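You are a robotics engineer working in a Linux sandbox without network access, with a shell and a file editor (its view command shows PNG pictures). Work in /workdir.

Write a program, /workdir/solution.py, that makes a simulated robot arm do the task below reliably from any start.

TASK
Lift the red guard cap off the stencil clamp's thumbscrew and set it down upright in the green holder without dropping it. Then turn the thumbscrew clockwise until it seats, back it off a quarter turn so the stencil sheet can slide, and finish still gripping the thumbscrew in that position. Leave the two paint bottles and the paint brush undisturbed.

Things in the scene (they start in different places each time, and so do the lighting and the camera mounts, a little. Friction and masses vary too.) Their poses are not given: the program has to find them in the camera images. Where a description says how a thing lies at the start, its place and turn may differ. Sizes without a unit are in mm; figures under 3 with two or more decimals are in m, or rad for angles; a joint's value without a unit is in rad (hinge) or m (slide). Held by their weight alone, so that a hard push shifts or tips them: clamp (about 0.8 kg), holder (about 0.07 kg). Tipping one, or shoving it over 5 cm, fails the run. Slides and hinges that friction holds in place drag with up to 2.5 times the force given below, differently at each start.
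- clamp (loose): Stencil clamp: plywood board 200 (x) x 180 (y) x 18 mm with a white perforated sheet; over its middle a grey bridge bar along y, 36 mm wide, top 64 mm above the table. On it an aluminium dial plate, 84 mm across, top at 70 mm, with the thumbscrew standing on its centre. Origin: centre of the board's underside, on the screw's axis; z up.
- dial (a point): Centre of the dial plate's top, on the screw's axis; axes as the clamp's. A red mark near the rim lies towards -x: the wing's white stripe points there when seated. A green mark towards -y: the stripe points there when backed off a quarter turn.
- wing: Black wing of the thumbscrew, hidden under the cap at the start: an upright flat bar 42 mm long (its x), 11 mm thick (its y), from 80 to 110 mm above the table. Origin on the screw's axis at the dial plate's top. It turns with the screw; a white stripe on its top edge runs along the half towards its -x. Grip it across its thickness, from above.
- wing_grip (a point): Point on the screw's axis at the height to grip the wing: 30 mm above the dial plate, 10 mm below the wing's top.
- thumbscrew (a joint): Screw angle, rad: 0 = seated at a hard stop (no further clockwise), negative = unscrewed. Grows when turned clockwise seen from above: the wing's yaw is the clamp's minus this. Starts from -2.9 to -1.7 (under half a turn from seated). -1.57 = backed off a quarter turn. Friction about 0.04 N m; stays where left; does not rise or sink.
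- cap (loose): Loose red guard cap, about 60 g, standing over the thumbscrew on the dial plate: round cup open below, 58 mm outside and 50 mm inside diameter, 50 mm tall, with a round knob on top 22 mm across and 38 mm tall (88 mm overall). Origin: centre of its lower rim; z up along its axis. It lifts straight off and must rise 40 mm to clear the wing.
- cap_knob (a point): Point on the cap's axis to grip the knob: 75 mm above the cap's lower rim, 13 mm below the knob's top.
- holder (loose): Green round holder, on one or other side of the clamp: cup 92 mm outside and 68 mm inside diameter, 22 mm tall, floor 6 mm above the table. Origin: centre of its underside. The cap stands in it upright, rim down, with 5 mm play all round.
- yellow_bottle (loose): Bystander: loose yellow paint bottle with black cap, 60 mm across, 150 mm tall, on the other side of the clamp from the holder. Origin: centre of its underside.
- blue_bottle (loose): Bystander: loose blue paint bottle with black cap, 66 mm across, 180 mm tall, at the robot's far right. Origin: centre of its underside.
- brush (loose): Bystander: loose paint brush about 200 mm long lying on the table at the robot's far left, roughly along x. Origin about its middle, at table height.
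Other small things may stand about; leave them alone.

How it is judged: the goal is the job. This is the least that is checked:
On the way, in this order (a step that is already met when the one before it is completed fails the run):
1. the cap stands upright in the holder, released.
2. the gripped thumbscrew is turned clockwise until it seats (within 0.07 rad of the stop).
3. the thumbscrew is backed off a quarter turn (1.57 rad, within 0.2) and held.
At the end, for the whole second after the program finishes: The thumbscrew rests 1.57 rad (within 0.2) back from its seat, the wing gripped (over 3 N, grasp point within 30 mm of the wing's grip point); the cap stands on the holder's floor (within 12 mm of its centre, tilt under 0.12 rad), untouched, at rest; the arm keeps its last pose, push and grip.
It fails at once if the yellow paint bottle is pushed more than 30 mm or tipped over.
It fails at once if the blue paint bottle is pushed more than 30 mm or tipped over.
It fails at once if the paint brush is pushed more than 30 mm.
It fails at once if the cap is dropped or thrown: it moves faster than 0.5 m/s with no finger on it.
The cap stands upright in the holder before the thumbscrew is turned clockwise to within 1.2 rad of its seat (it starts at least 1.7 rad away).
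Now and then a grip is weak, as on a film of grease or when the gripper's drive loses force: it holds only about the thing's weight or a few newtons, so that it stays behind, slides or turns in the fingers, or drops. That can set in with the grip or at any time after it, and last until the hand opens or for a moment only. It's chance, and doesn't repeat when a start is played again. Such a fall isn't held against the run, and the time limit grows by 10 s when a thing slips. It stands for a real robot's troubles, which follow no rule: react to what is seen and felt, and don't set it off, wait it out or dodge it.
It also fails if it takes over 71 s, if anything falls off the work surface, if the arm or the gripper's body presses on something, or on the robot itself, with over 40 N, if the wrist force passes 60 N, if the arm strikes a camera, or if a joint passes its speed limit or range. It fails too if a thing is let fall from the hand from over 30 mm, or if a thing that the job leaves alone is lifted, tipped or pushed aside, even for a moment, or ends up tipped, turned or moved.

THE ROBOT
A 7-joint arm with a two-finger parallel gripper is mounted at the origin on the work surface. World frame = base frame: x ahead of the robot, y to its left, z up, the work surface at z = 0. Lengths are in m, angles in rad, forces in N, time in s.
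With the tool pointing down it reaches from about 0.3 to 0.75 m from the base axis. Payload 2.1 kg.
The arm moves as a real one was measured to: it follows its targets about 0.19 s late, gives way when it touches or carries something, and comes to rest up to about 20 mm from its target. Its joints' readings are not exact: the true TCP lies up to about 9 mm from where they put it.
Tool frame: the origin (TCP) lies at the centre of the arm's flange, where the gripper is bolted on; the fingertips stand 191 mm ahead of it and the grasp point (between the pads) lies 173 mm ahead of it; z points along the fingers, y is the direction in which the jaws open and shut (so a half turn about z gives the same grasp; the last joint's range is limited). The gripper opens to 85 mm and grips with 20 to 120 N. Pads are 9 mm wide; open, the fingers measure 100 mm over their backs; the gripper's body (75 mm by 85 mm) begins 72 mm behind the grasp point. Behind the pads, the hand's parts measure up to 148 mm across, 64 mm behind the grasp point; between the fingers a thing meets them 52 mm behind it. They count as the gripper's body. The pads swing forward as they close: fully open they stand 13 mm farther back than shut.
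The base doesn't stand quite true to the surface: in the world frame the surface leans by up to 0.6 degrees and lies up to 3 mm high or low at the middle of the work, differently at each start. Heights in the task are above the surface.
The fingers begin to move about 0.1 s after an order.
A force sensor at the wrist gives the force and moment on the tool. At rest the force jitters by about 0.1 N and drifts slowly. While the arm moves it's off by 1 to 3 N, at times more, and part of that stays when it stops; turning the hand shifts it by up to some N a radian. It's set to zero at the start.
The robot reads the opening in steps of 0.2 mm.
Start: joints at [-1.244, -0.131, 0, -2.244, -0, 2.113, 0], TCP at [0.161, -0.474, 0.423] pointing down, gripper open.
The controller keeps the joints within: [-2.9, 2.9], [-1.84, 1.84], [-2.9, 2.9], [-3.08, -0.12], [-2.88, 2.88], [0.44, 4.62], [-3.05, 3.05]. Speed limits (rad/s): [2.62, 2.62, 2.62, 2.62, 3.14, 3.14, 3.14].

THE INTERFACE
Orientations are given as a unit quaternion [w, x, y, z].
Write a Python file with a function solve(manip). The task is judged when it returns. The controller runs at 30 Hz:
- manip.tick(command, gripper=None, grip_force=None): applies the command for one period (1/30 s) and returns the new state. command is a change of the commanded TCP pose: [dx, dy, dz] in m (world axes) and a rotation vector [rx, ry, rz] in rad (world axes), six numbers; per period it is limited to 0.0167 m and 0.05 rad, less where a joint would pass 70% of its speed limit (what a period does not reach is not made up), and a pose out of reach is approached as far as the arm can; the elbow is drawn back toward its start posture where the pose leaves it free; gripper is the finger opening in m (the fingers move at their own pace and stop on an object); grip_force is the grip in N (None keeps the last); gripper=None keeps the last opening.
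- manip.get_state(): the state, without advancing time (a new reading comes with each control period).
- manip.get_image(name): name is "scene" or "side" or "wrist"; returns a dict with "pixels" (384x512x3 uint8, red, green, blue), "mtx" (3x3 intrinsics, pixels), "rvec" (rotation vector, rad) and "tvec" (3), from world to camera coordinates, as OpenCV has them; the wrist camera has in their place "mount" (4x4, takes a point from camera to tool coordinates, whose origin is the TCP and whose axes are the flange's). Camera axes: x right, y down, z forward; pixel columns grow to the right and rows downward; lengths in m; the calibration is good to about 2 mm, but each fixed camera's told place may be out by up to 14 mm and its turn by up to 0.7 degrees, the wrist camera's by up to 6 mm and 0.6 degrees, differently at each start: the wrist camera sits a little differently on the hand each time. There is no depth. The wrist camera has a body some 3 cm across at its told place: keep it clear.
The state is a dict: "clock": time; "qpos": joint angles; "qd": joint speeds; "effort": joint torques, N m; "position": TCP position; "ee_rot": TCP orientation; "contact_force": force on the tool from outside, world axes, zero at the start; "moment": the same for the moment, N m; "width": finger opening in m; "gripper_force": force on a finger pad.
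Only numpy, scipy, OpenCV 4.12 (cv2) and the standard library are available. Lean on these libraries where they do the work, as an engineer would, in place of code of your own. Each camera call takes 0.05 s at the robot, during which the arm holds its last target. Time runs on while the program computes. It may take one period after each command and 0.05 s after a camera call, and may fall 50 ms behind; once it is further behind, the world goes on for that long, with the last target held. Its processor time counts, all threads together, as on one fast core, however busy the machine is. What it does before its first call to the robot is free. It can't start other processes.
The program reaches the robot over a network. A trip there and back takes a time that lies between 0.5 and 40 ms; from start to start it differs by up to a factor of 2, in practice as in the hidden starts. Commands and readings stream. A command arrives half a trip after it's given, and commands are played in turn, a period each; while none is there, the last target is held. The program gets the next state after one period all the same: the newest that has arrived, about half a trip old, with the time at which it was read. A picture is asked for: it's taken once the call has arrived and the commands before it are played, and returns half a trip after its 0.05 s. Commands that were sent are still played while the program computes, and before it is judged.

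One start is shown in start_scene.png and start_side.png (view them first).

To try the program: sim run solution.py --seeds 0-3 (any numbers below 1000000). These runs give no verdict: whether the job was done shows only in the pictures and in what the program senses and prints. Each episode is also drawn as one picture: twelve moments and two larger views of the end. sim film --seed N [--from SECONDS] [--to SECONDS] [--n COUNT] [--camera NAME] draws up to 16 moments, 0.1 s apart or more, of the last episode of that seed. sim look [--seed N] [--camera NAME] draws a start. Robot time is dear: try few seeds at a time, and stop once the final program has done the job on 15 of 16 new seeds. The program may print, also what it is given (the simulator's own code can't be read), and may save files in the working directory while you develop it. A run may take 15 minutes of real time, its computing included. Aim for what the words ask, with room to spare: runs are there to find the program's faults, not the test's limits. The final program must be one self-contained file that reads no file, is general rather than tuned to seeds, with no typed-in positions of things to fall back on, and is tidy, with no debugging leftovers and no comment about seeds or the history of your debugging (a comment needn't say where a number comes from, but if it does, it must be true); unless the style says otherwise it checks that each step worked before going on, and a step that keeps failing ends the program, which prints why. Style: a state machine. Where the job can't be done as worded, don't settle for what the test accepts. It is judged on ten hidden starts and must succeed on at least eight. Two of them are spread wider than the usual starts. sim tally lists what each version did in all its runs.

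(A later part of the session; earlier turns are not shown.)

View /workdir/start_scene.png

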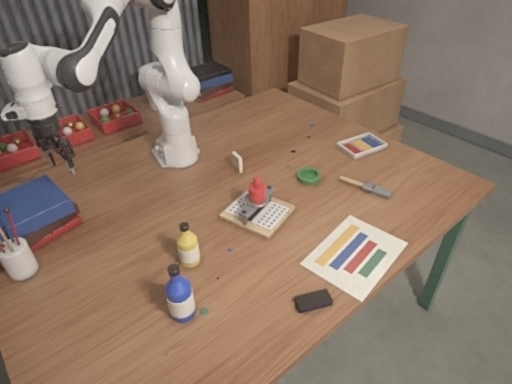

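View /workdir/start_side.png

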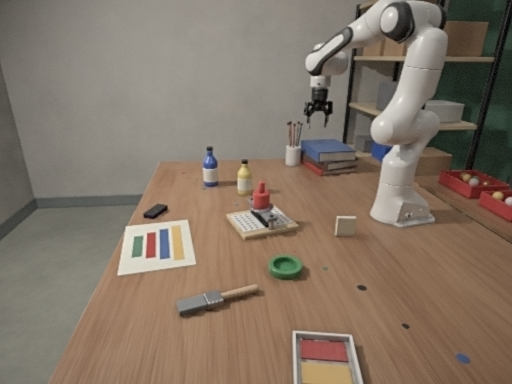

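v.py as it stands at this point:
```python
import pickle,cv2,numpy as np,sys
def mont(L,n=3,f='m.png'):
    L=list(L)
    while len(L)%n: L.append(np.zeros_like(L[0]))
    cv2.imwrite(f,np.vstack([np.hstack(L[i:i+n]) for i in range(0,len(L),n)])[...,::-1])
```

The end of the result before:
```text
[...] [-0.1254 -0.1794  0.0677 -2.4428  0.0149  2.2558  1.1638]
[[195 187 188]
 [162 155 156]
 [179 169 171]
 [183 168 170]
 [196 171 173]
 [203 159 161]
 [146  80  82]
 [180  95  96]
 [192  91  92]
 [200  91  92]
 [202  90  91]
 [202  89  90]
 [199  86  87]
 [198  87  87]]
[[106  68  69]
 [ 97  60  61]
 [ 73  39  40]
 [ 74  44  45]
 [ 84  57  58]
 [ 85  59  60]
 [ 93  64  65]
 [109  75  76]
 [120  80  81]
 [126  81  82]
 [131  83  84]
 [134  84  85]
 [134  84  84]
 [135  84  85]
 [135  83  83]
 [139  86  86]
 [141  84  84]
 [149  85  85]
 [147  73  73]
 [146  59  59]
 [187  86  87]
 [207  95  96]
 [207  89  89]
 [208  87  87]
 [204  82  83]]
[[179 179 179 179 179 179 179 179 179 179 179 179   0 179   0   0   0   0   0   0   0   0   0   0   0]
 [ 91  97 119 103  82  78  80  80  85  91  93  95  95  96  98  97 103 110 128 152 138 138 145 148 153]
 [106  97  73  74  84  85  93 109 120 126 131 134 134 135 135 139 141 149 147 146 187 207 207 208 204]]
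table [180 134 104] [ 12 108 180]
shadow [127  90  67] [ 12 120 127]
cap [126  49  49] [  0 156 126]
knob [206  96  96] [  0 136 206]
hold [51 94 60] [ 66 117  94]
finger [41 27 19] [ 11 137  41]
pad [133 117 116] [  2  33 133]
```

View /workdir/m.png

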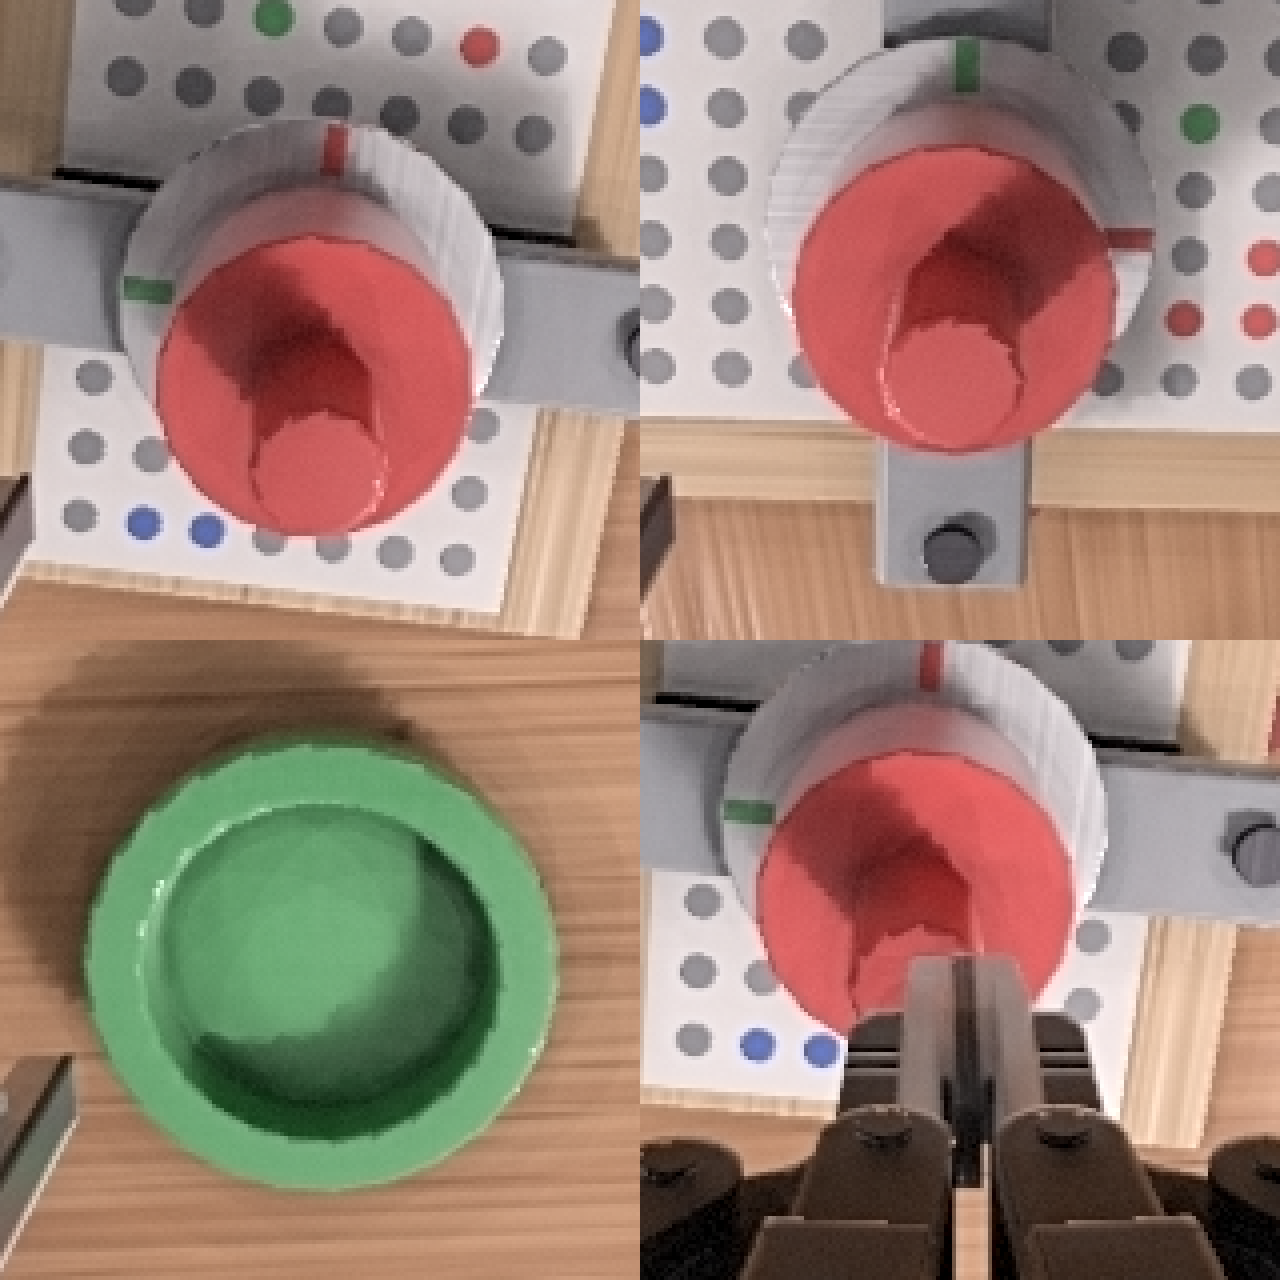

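```bash
cd /workdir; cat > t2.py <<'E'
from v import *
np.set_printoptions(precision=4,suppress=True,linewidth=200)
from scipy.spatial.transform import Rotation as Rot
log,ims=pickle.load(open('data/probe_458.pkl','rb'))
DH=[(0,.333,0),(0,0,-1),(0,.316,1),(.0825,0,1),(-.0825,.384,-1),(0,0,1),(.088,.107,1)]
def fk(q):
    T=np.eye(4);Z=[];O=[]
    for (a,d,al),t in zip(DH,q):
        ca,sa=(1,0) if al==0 else (0,al); c,s=np.cos(t),np.sin(t)
        T=T@np.array([[c,-s,0,a],[s*ca,c*ca,-sa,-d*sa],[s*sa,c*sa,ca,d*ca],[0,0,0,1]]); Z.append(T[:3,2]);O.append(T[:3,3])
    Z=np.array(Z);O=np.array(O)
    return T,np.vstack([np.cross(Z,T[:3,3]-O).T,Z.T])
s=log[100][2];print(fk(s['qpos'])[0],s['position'],Rot.from_quat(s['ee_rot'],scalar_first=True).as_matrix())
for P,Q,s in log[90::7]:
    T,J=fk(s['qpos']); e=np.r_[P-s['position'],(Rot.from_quat(Q,scalar_first=True)*Rot.from_quat(s['ee_rot'],scalar_first=True).inv()).as_rotvec()]
    print('%.2f'%s['clock'],(np.linalg.pinv(J)@e*1000).round(0),(s['qd']*1000).round(0),s['effort'].round(2))
E
python3 t2.py
```

```text
[[ 0.9998 -0.0089  0.017   0.454 ]
 [-0.0091 -0.9999  0.0098 -0.0266]
 [ 0.0169 -0.0099 -0.9998  0.4461]
 [ 0.      0.      0.      1.    ]] [ 0.454  -0.0266  0.4461] [[ 0.9998 -0.0089  0.017 ]
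 [-0.0091 -0.9999  0.0098]
 [ 0.0169 -0.0099 -0.9998]]
3.18 [ -3.  15.   2.  29. -17. -30.  -7.] [ 115.    7. -116.    1.  -34.   -0.    0.] [  0.53 -19.11  -3.13  25.59  -0.24   1.94  -0.27]
3.42 [ -3.  16.   3.  29. -18. -29.  -1.] [ 109.    8. -103.   -0.  -31.    1.   -0.] [  0.42 -19.34  -3.02  25.55  -0.25   1.96  -0.11]
3.65 [ -4.  16.   4.  29. -18. -28.   5.] [ 99.   9. -96.   0. -28.   1.  -1.] [  0.43 -19.62  -2.79  25.58  -0.24   1.98   0.02]
3.93 [ -4.  24.   7.   9. -19.   2.  12.] [ 78.  29. -72.  -0. -25.  -0.   0.] [  0.42 -19.3   -2.59  24.62  -0.25   2.25   0.15]
4.17 [ -3.  31.  11. -31. -19.  62.  18.] [ 77. 126. -66. -73. -31. 157.   0.] [  0.41 -19.5   -2.28  22.69  -0.26   3.04   0.33]
4.40 [ -3.  30.  12. -36. -21.  72.  26.] [  74.  175.  -56. -179.  -33.  327.   -0.] [  0.46 -21.49  -1.91  23.25  -0.28   3.06   0.49]
4.63 [ -3.  18.  10. -19. -22.  48.  32.] [  69.  146.  -57. -120.  -32.  247.   17.] [  0.48 -23.2   -1.57  23.3   -0.31   3.08   0.54]
4.87 [ -3.  -2.   8.  -4. -22.  17.  32.] [ 65.  38. -62. -13. -17.  43.  12.] [  0.46 -23.97  -1.35  23.    -0.34   3.08   0.54]
5.10 [ -3.  -3.   8.  -4. -22.  14.  32.] [ 60.  -0. -58.  -0. -15.   2.  12.] [  0.44 -23.58  -1.27  22.64  -0.34   3.04   0.54]
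5.33 [ -3.  -2.   8.  -4. -22.  14.  32.] [ 54.  -0. -53.  -0. -12.   0.  10.] [  0.44 -23.6   -1.19  22.61  -0.34   3.03   0.54]
5.57 [ -3.  -2.   8.  -4. -22.  14.  32.] [ 50.   0. -49.   1. -12.   1.   9.] [  0.44 -23.62  -1.14  22.59  -0.34   3.02   0.54]
5.96 [ -3.   1.   8.  -2. -22.  14.  33.] [ 14.   0. -12.  -0.  -2.  -0.   2.] [  0.46 -23.64  -1.09  22.59  -0.34   3.02   0.54]
6.19 [ -3.   7.   8.   5. -23.  13.  33.] [ 38.   0. -35.   0. -12.   9.  11.] [  0.46 -23.31  -1.04  23.03  -0.35   3.03   0.54]
6.42 [ -3.   8.   8.   5. -22.  12.  33.] [ 38.   0. -37.  -1.  -9.   1.   7.] [  0.44 -23.29  -1.    23.05  -0.34   3.04   0.54]
6.66 [ -3.   8.   8.   5. -22.  12.  33.] [ 35.   1. -35.  -0.  -8.  -1.   6.] [  0.45 -23.3   -0.95  23.04  -0.34   3.03   0.53]
6.89 [ -3.   8.   8.   5. -22.  12.  33.] [ 32.  -1. -32.  -1.  -8.  -0.   6.] [  0.45 -23.32  -0.91  23.03  -0.34   3.04   0.53]
7.12 [ -3.   8.   8.   5. -22.  12.  33.] [ 30.   1. -29.   0.  -6.  -0.   5.] [  0.45 -23.35  -0.87  23.04  -0.34   3.03   0.54]
7.36 [ -3.  14.   8.  12. -23.  11.  33.] [ 27.   3. -26.   1.  -7.   7.   7.] [  0.46 -23.3   -0.84  23.25  -0.34   3.05   0.54]
7.59 [ -3.  15.   8.  15. -23.   8.  33.] [ 27.  11. -23.  -0.  -7.  11.   6.] [  0.43 -23.5   -0.82  23.72  -0.35   3.03   0.54]
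7.83 [ -3.  13.   8.  15. -23.   7.  33.] [ 23.   1. -23.   0.  -5.   1.   3.] [  0.45 -23.57  -0.78  23.74  -0.35   3.04   0.53]
8.06 [ -3.  13.   8.  15. -23.   7.  33.] [ 22.  -0. -21.   0.  -4.  -1.   3.] [  0.45 -23.56  -0.74  23.74  -0.35   3.03   0.54]
8.29 [ -3.  13.   8.  15. -23.   7.  33.] [ 19.   1. -19.  -0.  -4.   0.   3.] [  0.45 -23.56  -0.72  23.74  -0.34   3.04   0.53]
8.53 [ -3.  13.   7.  15. -23.   7.  25.] [ 18.  -1. -17.   1.  -4.  -0.   3.] [  0.45 -23.56  -0.69  23.72  -0.34   3.04   0.54]
8.76 [  7.  12.  -5.  13. -20.   6. -98.] [  64.   -0.  -31.   -1.  -55.    1. -165.] [  0.54 -23.62  -0.62  23.68  -0.3    3.03  -0.65]
8.99 [  15.    9.  -17.   10.  -21.    5. -212.] [  84.    0.  -85.   -1.  -11.   -0. -886.] [  0.23 -23.71  -0.85  23.51  -0.32   2.99  -0.56]
9.22 [  20.    6.  -20.    7.  -24.    5. -266.] [  101.    -0.  -108.     0.   -14.     0. -1252.] [  0.4  -23.86  -0.53  23.27  -0.33   2.93  -0.49]
9.46 [  21.    2.  -20.    3.  -27.    4. -274.] [  107.     0.  -107.     1.   -17.     0. -1359.] [  0.36 -24.01  -0.41  23.01  -0.34   2.85  -0.45]
9.69 [  18.   -2.  -17.   -1.  -27.    5. -236.] [   91.     0.   -90.     1.   -17.     2. -1235.] [  0.36 -24.13  -0.29  22.8   -0.33   2.75  -0.43]
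9.93 [  11.   -4.  -10.   -3.  -26.    6. -154.] [  56.   -0.  -54.    0.  -13.   -1. -877.] [  0.38 -24.21  -0.15  22.64  -0.33   2.69  -0.42]
10.16 [  1.  -4.  -1.  -4. -23.   7. -43.] [   4.   -0.   -0.   -0.   -3.    1. -290.] [  0.44 -24.23  -0.08  22.58  -0.35   2.67  -0.45]
10.39 [ -1.  -4.   1.  -4. -22.   7. -15.] [  0.  -1.   0.   0.   0.  -0. -37.] [  0.31 -24.23   0.28  22.58  -0.34   2.67  -0.53]
10.62 [ -1.  -4.   2.  -4. -22.   7. -12.] [-0. -1. -1. -1. -0.  0. -7.] [  0.11 -24.22   0.55  22.58  -0.29   2.66  -0.54]
10.86 [ -1.  -4.   2.  -4. -22.   7. -11.] [ 0.  0. -0. -0. -1. -1. -2.] [ -0.08 -24.23   0.78  22.58  -0.25   2.66  -0.54]
11.14 [ -2.  -4.   2.  -4. -22.   8.  -9.] [ 0.  0. -0.  0. -1.  0. -2.] [ -0.29 -24.22   1.02  22.58  -0.21   2.67  -0.54]
11.38 [ -6.  -5.   7.  -4. -20.   8.  48.] [ 0.  1.  0.  0.  0.  0. -1.] [ -0.99 -24.22   0.85  22.57   0.14   2.68   0.23]
11.61 [-14.  -5.  14.  -5. -18.   9. 138.] [ -9.  -0.   1.   1.  -0.  -0. 433.] [ -1.52 -24.22   1.44  22.58   0.35   2.7    0.57]
11.84 [-18.  -4.  20.  -5. -14.   9. 196.] [-68.  -0.  68.   0.   0.  -0. 766.] [ -1.32 -24.23   1.58  22.57   0.49   2.73   0.54]
12.07 [-21.  -4.  22.  -5.  -9.   9. 238.] [ -87.   -0.   90.    0.   -0.    0. 1013.] [ -1.37 -24.25   1.41  22.58   0.67   2.76   0.5 ]
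12.31 [-23.  -4.  24.  -5.  -3.   9. 267.] [ -97.    0.   97.   -0.    0.    1. 1193.] [ -1.36 -24.26   1.31  22.57   0.85   2.8    0.49]
12.54 [-24.  -4.  25.  -4.   3.   8. 285.] [-100.    1.   99.    1.   -0.   -0. 1316.] [ -1.33 -24.25   1.21  22.58   1.02   2.82   0.47]
12.78 [-24.  -4.  25.  -4.   8.   7. 292.] [ -98.   -0.   97.   -0.    0.   -1. 1379.] [ -1.34 -24.24   1.09  22.57   1.19   2.83   0.46]
13.01 [-24.  -5.  24.  -4.  12.   7. 287.] [ -91.    1.   91.   -1.    9.   -1. 1379.] [ -1.33 -24.2    0.97  22.58   1.26   2.81   0.45]
13.24 [-22.  -5.  22.  -4.  14.   6. 271.] [ -79.    0.   78.    1.   10.   -0. 1323.] [ -1.34 -24.15   0.85  22.58   1.3    2.78   0.44]
13.47 [-20.  -5.  19.  -4.  16.   6. 245.] [ -63.   -0.   63.   -0.    8.   -0. 1208.] [ -1.35 -24.1    0.75  22.58   1.33   2.73   0.44]
13.71 [-16.  -5.  16.  -4.  16.   6. 207.] [ -43.    0.   43.   -0.    5.    0. 1034.] [ -1.36 -24.05   0.67  22.57   1.37   2.68   0.45]
13.94 [-12.  -5.  12.  -4.  16.   6. 158.] [-19.   1.  19.  -1.   2.  -0. 802.] [ -1.38 -24.     0.59  22.57   1.41   2.65   0.46]
14.18 [-7. -5.  7. -4. 15.  7. 98.] [ -0.   0.  -0.  -0.  -0.   1. 509.] [ -1.39 -23.98   0.48  22.56   1.41   2.61   0.47]
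14.41 [-1. -5.  2. -4. 13.  7. 35.] [  0.  -0.  -0.   0.  -0.  -0. 161.] [ -1.08 -23.95   0.01  22.53   1.36   2.6    0.49]
14.64 [ 0. -5.  0. -4. 13.  7. 19.] [ 1.  0. -0. -1. -0. -1. 22.] [ -0.66 -23.94  -0.58  22.54   1.29   2.61   0.53]
14.88 [ 0. -5.  0. -4. 13.  7. 17.] [-0.  0.  0. -0. -0.  0.  6.] [ -0.23 -23.94  -1.08  22.53   1.2    2.61   0.54]
15.11 [ 1. -5.  1. -4. 13.  7. 17.] [  0.  -0. -14.   1.   0.   0.  -0.] [  0.45 -23.94  -1.05  22.54   1.09   2.61   0.51]
15.39 [ 2. -5.  2. -4. 11.  7. 16.] [ 34.  -0. -32.  -1.   0.  -0.   0.] [  0.47 -23.95  -0.96  22.52   1.     2.6    0.54]
15.62 [ 10.  -5.  -7.  -4.   6.   8. -89.] [ 71.   1. -42.   1.   1.  -1. -69.] [  0.66 -23.96  -0.78  22.53   0.42   2.61  -0.64]
15.86 [  17.   -5.  -19.   -4.   -1.    8. -210.] [ 101.   -0.  -98.    0.    0.   -2. -812.] [  0.2  -24.    -1.16  22.5    0.25   2.64  -0.56]
16.09 [  22.   -4.  -23.   -4.   -8.    7. -269.] [  119.     0.  -126.     0.    -0.    -1. -1218.] [  0.4  -24.07  -0.77  22.49  -0.     2.69  -0.5 ]
16.32 [  23.   -4.  -22.   -4.  -15.    6. -281.] [  126.    -0.  -126.    -0.    -4.     1. -1360.] [  0.37 -24.15  -0.63  22.5   -0.22   2.74  -0.46]
16.56 [  20.   -4.  -19.   -4.  -18.    6. -250.] [  109.     0.  -109.    -0.   -15.     0. -1267.] [  0.36 -24.21  -0.47  22.52  -0.26   2.78  -0.43]
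16.79 [  13.   -4.  -13.   -4.  -18.    6. -172.] [  73.    0.  -73.    0.  -10.   -1. -944.] [  0.38 -24.24  -0.32  22.53  -0.29   2.8   -0.42]
17.02 [  3.  -4.  -3.  -4. -17.   7. -58.] [  22.    1.  -19.    1.   -2.   -0. -384.] [  0.42 -24.27  -0.21  22.54  -0.33   2.82  -0.43]
17.26 [ -0.  -4.  -0.  -4. -16.   7. -21.] [  0.   0.   0.  -1.  -1.   0. -48.] [  0.42 -24.26  -0.03  22.55  -0.33   2.82  -0.53]
17.49 [ -1.  -4.   0.  -4. -16.   8. -16.] [ 0.  1. -0. -1. -0. -0. -7.] [  0.29 -24.25   0.15  22.55  -0.32   2.81  -0.53]
17.73 [ -1.  -4.   0.  -4. -16.   8. -15.] [ 1.  0.  0.  0. -0.  0. -1.] [  0.16 -24.26   0.31  22.55  -0.28   2.82  -0.54]
17.96 [ -1.  -4.   0.  -4. -16.   7. -15.] [ 0.  0.  0. -1. -0. -0. -1.] [  0.04 -24.26   0.44  22.55  -0.27   2.81  -0.53]
18.24 [-17.   4. -20.   5. -20.   6. -46.] [ -0.   0. -26.  -0.  -2.   0. -47.] [ -1.72 -24.12  -1.06  22.83  -0.34   2.88  -0.56]
18.48 [-40.  29. -51.  33. -26.   3. -92.] [-150.   10. -189.    6.  -34.   18. -316.] [ -2.78 -23.41  -1.45  24.27  -0.33   3.05  -0.59]
18.71 [ -45.   67.  -60.   74.  -23.   -5. -111.] [-258.  161. -256.  191.   -4.   -1. -499.] [ -1.6  -23.68  -0.01  24.36  -0.34   2.99  -0.58]
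18.94 [ -41.   91.  -54.  103.   -6.  -18. -114.] [-280.  298. -222.  331.   -0.    0. -513.] [ -1.09 -25.68   0.56  24.22   0.15   2.63  -0.55]
19.18 [ -34.   94.  -38.  115.   23.  -36. -105.] [-276.  355. -135.  395.   -0.   -1. -431.] [ -0.66 -28.65   0.69  24.21   1.18   2.03  -0.54]
19.41 [-23.  69. -16.  95.  31. -51. -74.] [-227.  301.  -30.  347.   70.  -50. -297.] [ -0.22 -31.83   0.58  24.27   1.25   1.65  -0.52]
19.64 [ -6.  24.   1.  46.  21. -43. -34.] [-66. 123.   0. 140.  11. -35. -69.] [ -0.13 -34.     1.35  24.29   1.26   1.67  -0.51]
19.88 [ -4.  13.   2.  33.  19. -38. -29.] [-46.  -1.  68.   8.  -0. -10.  -0.] [ -1.37 -33.92   0.66  24.66   1.18   1.73  -0.47]
20.11 [ -5.  13.   0.  32.  16. -37. -27.] [-66.   0.  67.   1.  -1.  -1.   0.] [ -1.43 -34.03   0.63  24.65   1.05   1.72  -0.44]
20.34 [ -5.  12.   0.  32.  14. -37. -26.] [-64.  -0.  63.   1.   0.  -0.   0.] [ -1.3  -34.15   0.81  24.68   0.95   1.73  -0.44]
20.62 [ -4.  13.   0.  30.  11. -35. -24.] [-45.  -0.  46.   1.  -1.   1.  -1.] [ -1.3  -34.25   0.81  24.68   0.86   1.73  -0.42]
20.86 [ -5.  32.   1.  13.  15.   4. -26.] [-53.  44.  53.   1.   0.  -0.   0.] [ -1.33 -32.97   0.91  23.28   0.89   2.21  -0.43]
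21.09 [ -6.  43.   2. -12.  20.  59. -29.] [-54. 177.  55. -17.   0. 153.  -0.] [ -1.3  -33.64   0.86  21.88   1.09   3.13  -0.46]
21.32 [ -8.  36.   5. -16.  25.  60. -33.] [-51. 215.  56. -76.   9. 268.   1.] [ -1.33 -36.13   0.68  22.09   1.25   3.14  -0.49]
21.56 [-10.  12.   6.  -7.  24.  32. -34.] [-45. 143.  49. -31.   4. 160.  -0.] [ -1.36 -37.94   0.56  21.99   1.21   3.16  -0.51]
21.79 [ -9.  -5.   6.  -5.  21.  15. -32.] [-37.   2.  36.  -0.   1.   7.  -1.] [ -1.34 -37.86   0.61  21.6    1.11   3.13  -0.49]
22.02 [ -9.  -5.   5.  -5.  18.  13. -30.] [-34.  -1.  32.   1.  -1.   1.  -0.] [ -1.31 -37.83   0.72  21.56   0.97   3.09  -0.48]
22.26 [ -8.  -5.   5.  -5.  16.  13. -28.] [-29.  -1.  31.   0.   0.   0.  -1.] [ -1.34 -37.86   0.77  21.57   0.87   3.09  -0.47]
22.49 [ -7.  -5.   4.  -5.  14.  13. -27.] [-28.  -1.  27.  -1.   0.   1.   0.] [ -1.33 -37.91   0.83  21.59   0.78   3.08  -0.44]
```

```bash
cd /workdir; cat > lib.py <<'E'
import cv2
import numpy as np
from scipy.optimize import least_squares
from scipy.spatial.transform import Rotation

UP = np.array([0.0, 0.0, 1.0])
DT = 1 / 30
LAG = 0.19
GRASP_AHEAD = 0.173

def wrap(a): return (a + np.pi) % (2 * np.pi) - np.pi
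def pointing_down(yaw): return Rotation.from_euler("xz", [np.pi, yaw])

class View:
    def __init__(self, image, rotation, centre):
        self.rgb = np.asarray(image["pixels"], np.float32)
        self.mtx = np.asarray(image["mtx"], float)
        self.rotation, self.centre = rotation, centre
    def project(self, points):
        p = (points - self.centre) @ self.rotation @ self.mtx.T
        return p[..., :2] / p[..., 2:]
    def on_plane(self, pixel, height):
        ray = self.rotation @ np.linalg.solve(self.mtx, [*pixel, 1.0])
        return self.centre + ray * (height - self.centre[2]) / ray[2]
    def scale(self, point):
        return self.mtx[0, 0] / ((point - self.centre) @ self.rotation[:, 2])
    def tint(self, colour):
        r, g, b = cv2.split(self.rgb)
        if colour == "red": excess = r - g - np.abs(g - b)
        elif colour == "green": excess = g - np.maximum(r, b)
        elif colour == "blue": excess = b - np.maximum(r, g)
        else: excess = 2*g - r - b - np.abs(r-g)
        return excess / (r + g + b + 30)

def blobs(mask, min_area):
    n, labels, stats, centres = cv2.connectedComponentsWithStats(mask.astype(np.uint8))
    return [(stats[i, 4], centres[i]) for i in range(1, n) if stats[i, 4] >= min_area]

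ANG = np.linspace(0, 2 * np.pi, 72, endpoint=False)
RING = np.c_[np.cos(ANG), np.sin(ANG), 0 * ANG]

def fit_edges(view, channel, model, guess, sigma, min_step, reaches=(12, 4, 2)):
    guess = np.asarray(guess, float); x = guess
    for reach in reaches:
        points, outward = model(x)
        at = view.project(points)
        normal = view.project(points + 1e-3 * outward) - at
        normal /= np.linalg.norm(normal, axis=1, keepdims=True)
        steps = np.arange(-reach - 1, reach + 1.01, 0.25)
        grid = (at[:, None] + steps[:, None] * normal[:, None]).astype(np.float32)
        profile = cv2.remap(channel, grid, None, cv2.INTER_LINEAR, borderMode=cv2.BORDER_REPLICATE)
        drop = profile[:, :-8] - profile[:, 8:]
        seen = drop.max(axis=1) > min_step
        if seen.sum() < 8: return x, 0.0
        edge = (at + steps[4 + drop.argmax(axis=1), None] * normal)[seen]
        def misses(y): return np.sum((view.project(model(y)[0][seen]) - edge) * normal[seen], axis=1)
        x = least_squares(lambda y: np.r_[misses(y), (y - guess) / sigma], x, x_scale=sigma, loss="cauchy", f_scale=reach / 4, max_nfev=12, ftol=1e-3).x
    return x, np.sum(np.abs(misses(x)) < 1.0) / len(points)
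E
cat > t3.py <<'E'
from v import *
from lib import *
import time
np.set_printoptions(precision=4,suppress=True,linewidth=200)
log,ims=pickle.load(open('data/probe_458.pkl','rb'))
def wv(d,s):
    R=Rotation.from_quat(s['ee_rot'],scalar_first=True).as_matrix();M=np.array(d['mount'])
    return View(d,R@M[:3,:3],s['position']+R@M[:3,3]),R
A=[];b=[]
for tag,n,d,s in ims[3:]:
    if n!='wrist':continue
    v,R=wv(d,s); t=time.time()
    if tag[:3]!='hol':
        ch=v.tint('red'); a,c=max(blobs(ch>.18,50),key=lambda b:b[0]); g=v.on_plane(c,.12)
        x,q=fit_edges(v,ch,lambda p:(p+.029*RING,RING),g,np.array([.02,.02,.02]),.05)
        if tag[:2]=='lo':A.append(np.c_[np.eye(3),-R[:,:2]]);b.append(x)
    else:
        ch=v.tint('green'); a,c=max(blobs(ch>.06,50),key=lambda b:b[0]); g=v.on_plane(c,.02)
        x,q=fit_edges(v,ch,lambda p:(p+.046*RING,RING),g,np.array([.02,.02,.02]),.05)
    print(tag,g,x,q,time.time()-t)
A=np.vstack(A);b=np.hstack(b);x=np.linalg.lstsq(A,b)[0];print(x,A@x-b)
out=[]
for tag,n,d,s in ims[:2]:
    R=cv2.Rodrigues(np.array(d['rvec']))[0]; v=View(d,R.T,-R.T@d['tvec'])
    for col,th,z in [('red',.18,.105),('green',.07,.015),('blue',.12,.08),('yellow',.08,.07)]:
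        m=v.tint(col)>th; out.append(np.where(m[...,None],d['pixels'],d['pixels']//4))
        for a,c in blobs(m,15):
            p=v.on_plane(c,z)
            if p[0]>0.1 and np.hypot(*p[:2])<1: print(n,col,p,a,round(a/v.scale(p)**2*1e4,1))
mont(out,4)
E
python3 t3.py
```

View /workdir/m.png

```text
hi [ 0.4676 -0.0317  0.12  ] [ 0.467  -0.0316  0.1249] 1.0 0.01329660415649414
lo [ 0.4683 -0.0295  0.12  ] [ 0.4673 -0.0293  0.1258] 0.9722222222222222 0.00564122200012207
lo90 [ 0.4627 -0.028   0.12  ] [ 0.4627 -0.0285  0.1258] 0.9444444444444444 0.006177425384521484
lo-90 [ 0.4671 -0.0347  0.12  ] [ 0.4668 -0.0339  0.1261] 0.9722222222222222 0.005173444747924805
closed [ 0.4644 -0.0306  0.12  ] [ 0.4674 -0.0293  0.1258] 0.7916666666666666 0.006329059600830078
hol [ 0.4978 -0.3104  0.02  ] [ 0.4961 -0.3095  0.0334] 1.0 0.005415439605712891
hol2 [ 0.4989 -0.3086  0.02  ] [ 0.4971 -0.3077  0.0322] 1.0 0.006551504135131836
[ 0.4645 -0.0314  0.1259 -0.0028  0.002 ] [-0.0001  0.      0.      0.      0.      0.0002  0.     -0.     -0.0002]
scene red [ 0.4611 -0.0277  0.105 ] 252 28.1
scene red [ 0.2567 -0.5631  0.105 ] 356 30.8
scene red [0.8938 0.0594 0.105 ] 36 2.8
scene green [ 0.4967 -0.306   0.015 ] 501 46.8
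scene blue [ 0.5289 -0.403   0.08  ] 308 23.7
scene yellow [ 0.5458 -0.3255  0.07  ] 640 52.6
side red [ 0.2138 -0.2737  0.105 ] 44 7.9
side red [ 0.4557 -0.0151  0.105 ] 255 30.5
side red [0.8066 0.307  0.105 ] 150 9.0
side red [0.4695 0.6768 0.105 ] 715 17.1
side green [ 0.4919 -0.2966  0.015 ] 130 24.2
side blue [ 0.5314 -0.5043  0.08  ] 64 14.8
side yellow [ 0.5053 -0.153   0.07  ] 200 29.8
```

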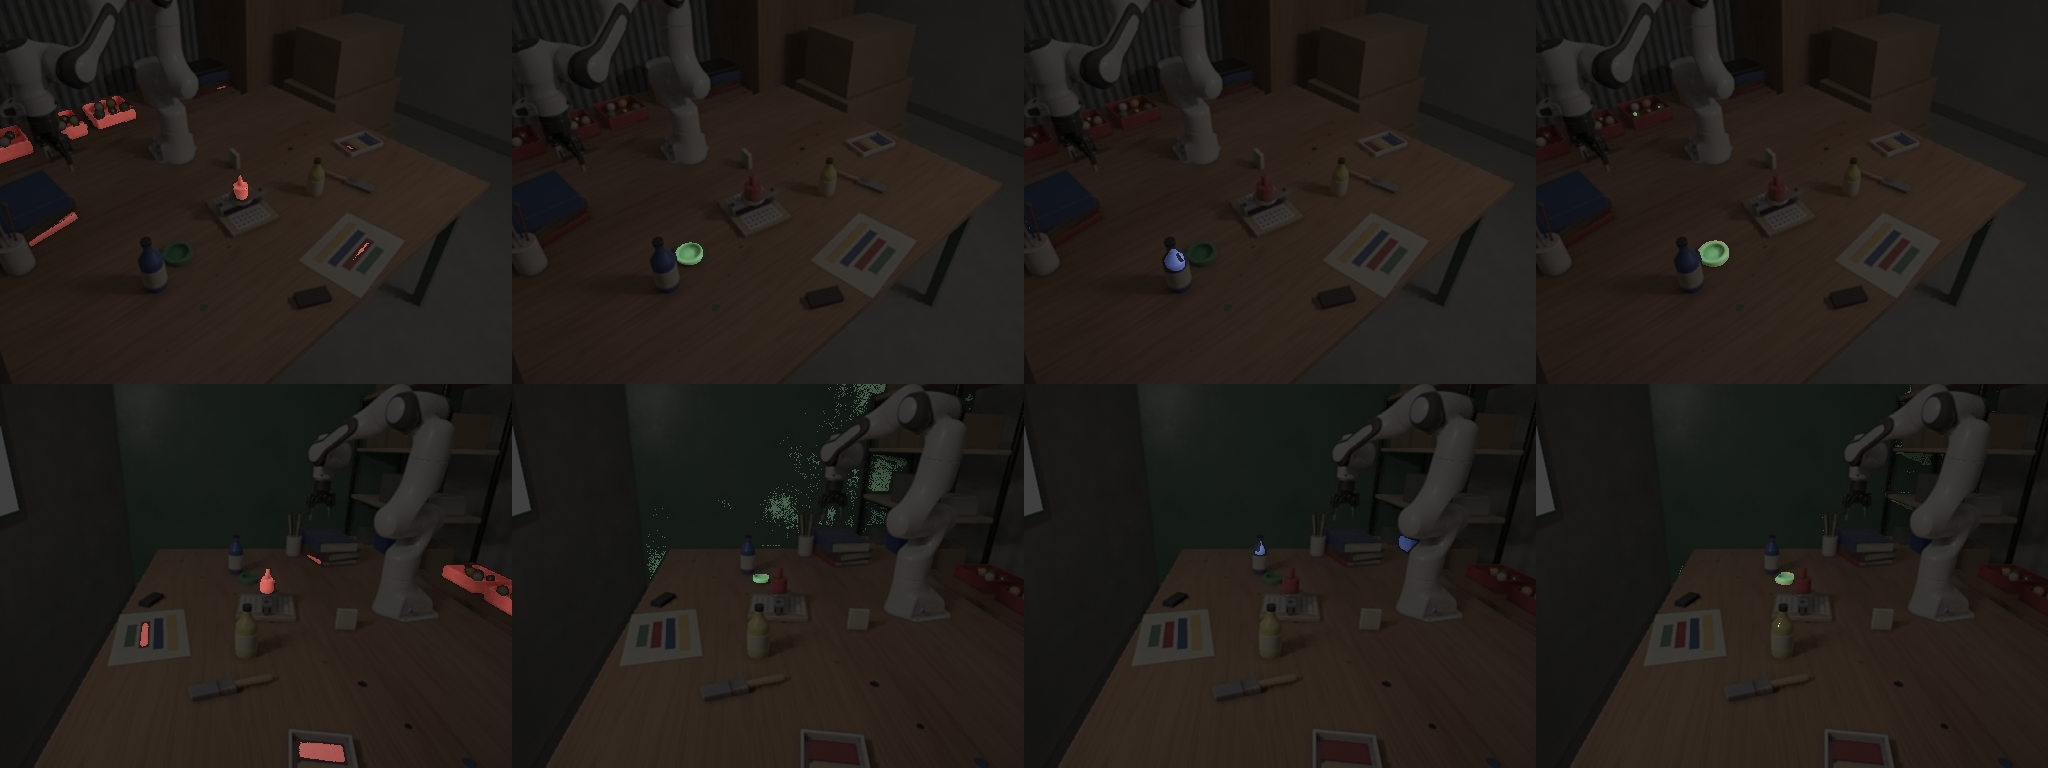

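```bash
cd /workdir; cat > rec.py <<'E'


# ---- development recorder (appended for test runs only)
_solve = solve
def solve(manip):
    import pickle, hashlib, traceback
    log, ims = [], []
    class Rec:
        def tick(self, c, gripper=None, grip_force=None):
            s = manip.tick(c, gripper, grip_force); log.append((np.array(c), gripper, s, ARM[0].ref.copy() if ARM else None, ARM[0].trim.copy() if ARM else None)); return s
        def get_state(self): return manip.get_state()
        def get_image(self, n):
            d = manip.get_image(n); ims.append((n, d, manip.get_state())); return d
    ARM = []
    init = Arm.__init__
    def patched(self, *a): init(self, *a); ARM.append(self)
    Arm.__init__ = patched
    try: _solve(Rec())
    except Exception: print(traceback.format_exc())
    import glob
    name = 'data/r%03d_%s.pkl' % (len(glob.glob('data/r*.pkl')), hashlib.md5(np.array(ims[0][1]['tvec']).tobytes()).hexdigest()[:4])
    pickle.dump((log, ims), open(name, 'wb')); print(name)
E
cat lib.py > p2.py; cat >> p2.py <<'E'

from collections import deque
def attitude(pose): return Rotation.from_euler("xyz", [np.pi, pose[4], pose[3]])
class Arm:
    def __init__(self, manip):
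        self.manip = manip
        self.state = manip.get_state()
        self.sent = (np.array(self.state["position"]), self.rotation)
        self.ref = np.r_[self.point, self.yaw, 0.0]
        self.history = deque([np.r_[self.state["clock"], self.ref]], maxlen=12)
        self.trim = np.zeros(6)
        self.opening, self.force = 0.085, 40.0
        self.shift = np.zeros(3)
    @property
    def rotation(self): return Rotation.from_quat(self.state["ee_rot"], scalar_first=True)
    @property
    def point(self): return self.state["position"] + self.rotation.apply(GRASP_AHEAD * UP)
    @property
    def yaw(self):
        x = self.rotation.apply([1, 0, 0]); return np.arctan2(x[1], x[0])
    def error(self):
        h = np.array(self.history)
        due = np.array([np.interp(self.state["clock"] - LAG, h[:, 0], c) for c in h.T[1:]])
        return np.r_[due[:3] - self.point, (attitude(due) * self.rotation.inv()).as_rotvec()]
    def step(self):
        e = self.error()
        push = e + np.r_[np.clip(1.5*e[:3], -.0015, .0015), 0, 0, 0]
        self.trim += DT * np.array([3,3,3,1.5,1.5,2]) * push
        lead = self.trim + 0.5 * e
        r = Rotation.from_rotvec(lead[3:]) * attitude(self.ref)
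        p = self.ref[:3] + lead[:3] - r.apply(GRASP_AHEAD * UP)
        self.state = self.manip.tick(np.r_[p - self.sent[0], (r * self.sent[1].inv()).as_rotvec()], self.opening, self.force)
        self.sent = (p, r)
        self.history.append(np.r_[self.state["clock"], self.ref])
    def move(self, point, yaw=None, speed=0.3, until=None):
        start = self.ref.copy(); goal = np.r_[point, start[3] if yaw is None else yaw, 0]
        d = goal - start
        T = max(1.5*np.linalg.norm(d[:3])/speed, 1.5*np.linalg.norm(d[3:])/1.3, np.sqrt(6*np.linalg.norm(d[:3])/1.0), DT)
        n = int(np.ceil(T/DT))
        for u in np.arange(1, n+1)/n:
            self.ref = start + d*u*u*(3-2*u); self.step()
            if until and until(): return True
        return False
    def wait(self, t):
        for _ in range(round(t/DT)): self.step()
    def settle(self, tol=.001, timeout=1.5):
        self.wait(LAG); calm=0
        for i in range(round(timeout/DT)):
            self.step()
            calm = calm+1 if np.linalg.norm(self.ref[:3]-self.point)<tol else 0
            if calm>=3: break
        print('settle',i,(self.ref[:3]-self.point)*1000,self.error()[3:])
    def look(self):
        d = self.manip.get_image("wrist"); self.state = self.manip.get_state()
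        R = self.rotation.as_matrix(); M = np.array(d["mount"])
        return View(d, R@M[:3,:3], self.state["position"] + R@(M[:3,3]+self.shift))

def capfit(v,g):
    return fit_edges(v,v.tint('red'),lambda p:(p+.029*RING,RING),g,np.array([.02,.02,.02]),.05)
def holfit(v,g,sz=.02):
    def m(p):
        near=RING@(v.centre-p)>.046
        return p+.046*RING-.022*np.outer(near,UP),RING
    return fit_edges(v,v.tint('green'),m,g,np.array([.02,.02,sz]),.05)
def solve(manip):
    np.set_printoptions(precision=4,suppress=True)
    a=Arm(manip); d=manip.get_image('scene'); manip.get_image('side')
    R=cv2.Rodrigues(np.array(d['rvec']))[0]; v=View(d,R.T,-R.T@d['tvec'])
    def f(v,col,th,z):
        c=[(ar,v.on_plane(c,z)) for ar,c in blobs(v.tint(col)>th,30)]
        return max([k for k in c if .3<k[1][0]<.7 and abs(k[1][1])<.45],key=lambda k:k[0])[1]
    cap=f(v,'red',.18,.105); hol=f(v,'green',.07,.015)
    a.move([*cap[:2],.22],-1.4); a.move([*cap[:2],.19]); a.settle(.003)
    v=a.look(); c1,q=capfit(v,f(v,'red',.18,.12)); R1=a.rotation.as_matrix(); print(c1,q)
    a.move([*c1[:2],.19],0); a.settle(.003)
    v=a.look(); c2,q=capfit(v,c1); R2=a.rotation.as_matrix(); print(c2,q)
    a.shift[:2]=np.linalg.lstsq((R2-R1)[:2,:2],(c1-c2)[:2])[0]; cap=c2+R2@a.shift; print(a.shift,cap)
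    a.opening=.05
    a.move(cap+.027*UP,speed=.06); a.settle()
    v=a.look(); print(capfit(v,cap))
    a.opening=0; a.wait(.8)
    def inhand():
        v=a.look(); c,q=capfit(v,a.point-.027*UP); print('inhand',a.state['clock'],c-a.point,q,a.state['width'],a.state['gripper_force']); return c-a.point
    inhand()
    a.move(a.ref[:3]+.06*UP,speed=.08); a.settle(.003); inhand()
    a.move([hol[0]+.05,hol[1],a.ref[2]],speed=.25); a.move([hol[0]+.05,hol[1],.135],speed=.15);a.settle(.003); off=inhand()
    v=a.look(); h,q=holfit(v,f(v,'green',.07,.022)); print(h,q)
    a.move(h+.065*UP-off,speed=.1); a.settle(); off=inhand()
    v=a.look(); h,q=holfit(v,h,.001); print(h,q)
    a.move(h+.06*UP-off,speed=.1); a.settle()
    f0=a.state['contact_force'][2]
    print(a.move(h+.02*UP-off,speed=.03,until=lambda:a.state['contact_force'][2]-f0>3),a.point+off-h,a.state['clock'])
    a.ref[2]=a.point[2]; a.wait(.2); a.opening=.045; a.wait(.6)
    a.move(a.ref[:3]+.12*UP,speed=.15); a.settle(.003); v=a.look(); print(capfit(v,h+.034*UP),holfit(v,h))
    a.move([*cap[:2],.2]); a.move([*cap[:2],.15]); a.settle(); a.look()
    a.move([*cap[:2],.15],1.5); a.settle(); a.look()
    a.move([*cap[:2],.135],2.4); a.settle(); a.look()
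E
cat p2.py rec.py > dev.py; sim run dev.py --seeds 0-1
```

```text
seed 0: ran (32.67 s)
  peaks (forces smoothed over 0.04 s; joint_speed as a share of its limit): {'wrist_N': 38.54, 'joint_speed': 0.41}
  printed:
    settle 17 [-2.2121  0.1436  0.8893] [ 0.0063 -0.0047 -0.0004]
    [0.6025 0.0167 0.1263] 0.8055555555555556
    settle 2 [-1.5219  1.0152 -0.1219] [ 0.      0.0088 -0.0053]
    [0.6036 0.0238 0.1239] 0.9722222222222222
    [-0.0047  0.0029  0.    ] [0.5989 0.0209 0.1239]
    settle 23 [-0.1324  0.5825  0.1628] [-0.0003 -0.0049  0.0017]
    (array([0.5987, 0.0217, 0.1254]), np.float64(0.7916666666666666))
    inhand 9.6083 [ 0.0011 -0.0007 -0.0259] 0.6388888888888888 0.021895 1.5397756174206734
    settle 2 [1.4653 0.1625 0.2107] [0.0011 0.0073 0.0008]
    inhand 11.0917 [-0.006  -0.0027 -0.0332] 0.1527777777777778 0.0 0.0
    settle 9 [-1.7329 -0.7747  1.9164] [-0.0008 -0.0017 -0.0051]
    inhand 13.775 [ 0.0246 -0.0001 -0.0851] 0.09722222222222222 0.0 0.0
    [ 0.5007 -0.2056  0.0296] 1.0
    settle 34 [ 0.3153 -0.4359  0.5313] [-0.0032  0.0037 -0.0056]
    inhand 16.3083 [ 0.0096  0.0006 -0.0589] 0.0 0.0 0.0
    [ 0.5016 -0.2059  0.0251] 0.7361111111111112
    settle 27 [ 0.3266 -0.6111  0.4079] [-0.0012 -0.006  -0.0033]
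    False [-0.001  -0.0002  0.0193] 20.0917
    settle 2 [-0.3795  0.05   -0.2858] [-0.0026  0.0082  0.0017]
    (array([ 0.4884, -0.2089,  0.0585]), np.float64(0.6527777777777778)) (array([ 0.5046, -0.2075, -0.022 ]), np.float64(0.4166666666666667))
    settle 44 [ 0.2116 -0.5495 -0.7382] [ 0.0073 -0.0018  0.001 ]
    settle 15 [-0.1108 -0.8954  0.3909] [-0.0087 -0.0012 -0.006 ]
    settle 44 [-1.7886  1.0045 -7.4656] [ 0.0112  0.0205 -0.0041]
    data/r001_fc31.pkl
seed 1: ran (33.77 s)
  peaks (forces smoothed over 0.04 s; joint_speed as a share of its limit): {'wrist_N': 5.53, 'joint_speed': 0.41}
  printed:
    settle 17 [-1.5292  0.3548  1.467 ] [-0.0067 -0.0025  0.0005]
    [0.4633 0.1414 0.121 ] 0.9861111111111112
    settle 2 [-0.1378 -0.8603 -0.9567] [ 0.0003  0.0007 -0.0056]
    [0.471  0.1422 0.1204] 0.9444444444444444
    [-0.0043 -0.0042  0.    ] [0.4667 0.1464 0.1204]
    settle 26 [-0.6597  0.3636  0.5609] [-0.0003 -0.0009 -0.0006]
    (array([0.4666, 0.1473, 0.1208]), np.float64(0.7638888888888888))
    inhand 9.9417 [-0.001   0.0007 -0.0286] 0.6111111111111112 0.020385 39.85376541487312
    settle 2 [0.7195 0.4497 1.3312] [ 0.0016  0.0064 -0.0009]
    inhand 11.425 [-0.001   0.0006 -0.0286] 0.6111111111111112 0.020385 39.576765836836785
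    settle 23 [-1.4485  1.394   0.1684] [-0.0012 -0.0033  0.001 ]
    inhand 15.1083 [-0.0014  0.0008 -0.0296] 0.5972222222222222 0.020385 39.56533781188227
    [ 0.457  -0.1649  0.0253] 0.8194444444444444
    settle 38 [-0.6304  0.4228  0.3455] [-0.0012  0.0058 -0.0041]
    inhand 17.65 [-0.0013  0.0006 -0.0294] 0.5555555555555556 0.020385 39.56606492954052
    [ 0.4596 -0.1643  0.0252] 0.5555555555555556
    settle 44 [-0.4854 -0.8032  1.2042] [-0.0008  0.0013 -0.0037]
    True [ 0.0013 -0.0009  0.0297] 21.2667
    settle 2 [-0.6266  0.2084 -0.0984] [-0.0036  0.0075  0.0002]
    (array([ 0.4585, -0.1679,  0.0614]), np.float64(0.8888888888888888)) (array([ 0.458 , -0.1664,  0.0252]), np.float64(0.8472222222222222))
    settle 43 [ 0.2077 -0.4853  0.8338] [-0.0028  0.0007 -0.0015]
    settle 5 [ 0.5123  0.5364 -0.1177] [ 0.0018  0.0038 -0.0073]
    settle 44 [-0.7593 -0.6715  0.8187] [ 0.0026 -0.0038 -0.0097]
    data/r000_b918.pkl
seed 0 drawn, picture: /workdir/pics/film_4_0.png
seed 1 drawn, picture: /workdir/pics/film_4_1.png
2 run
```

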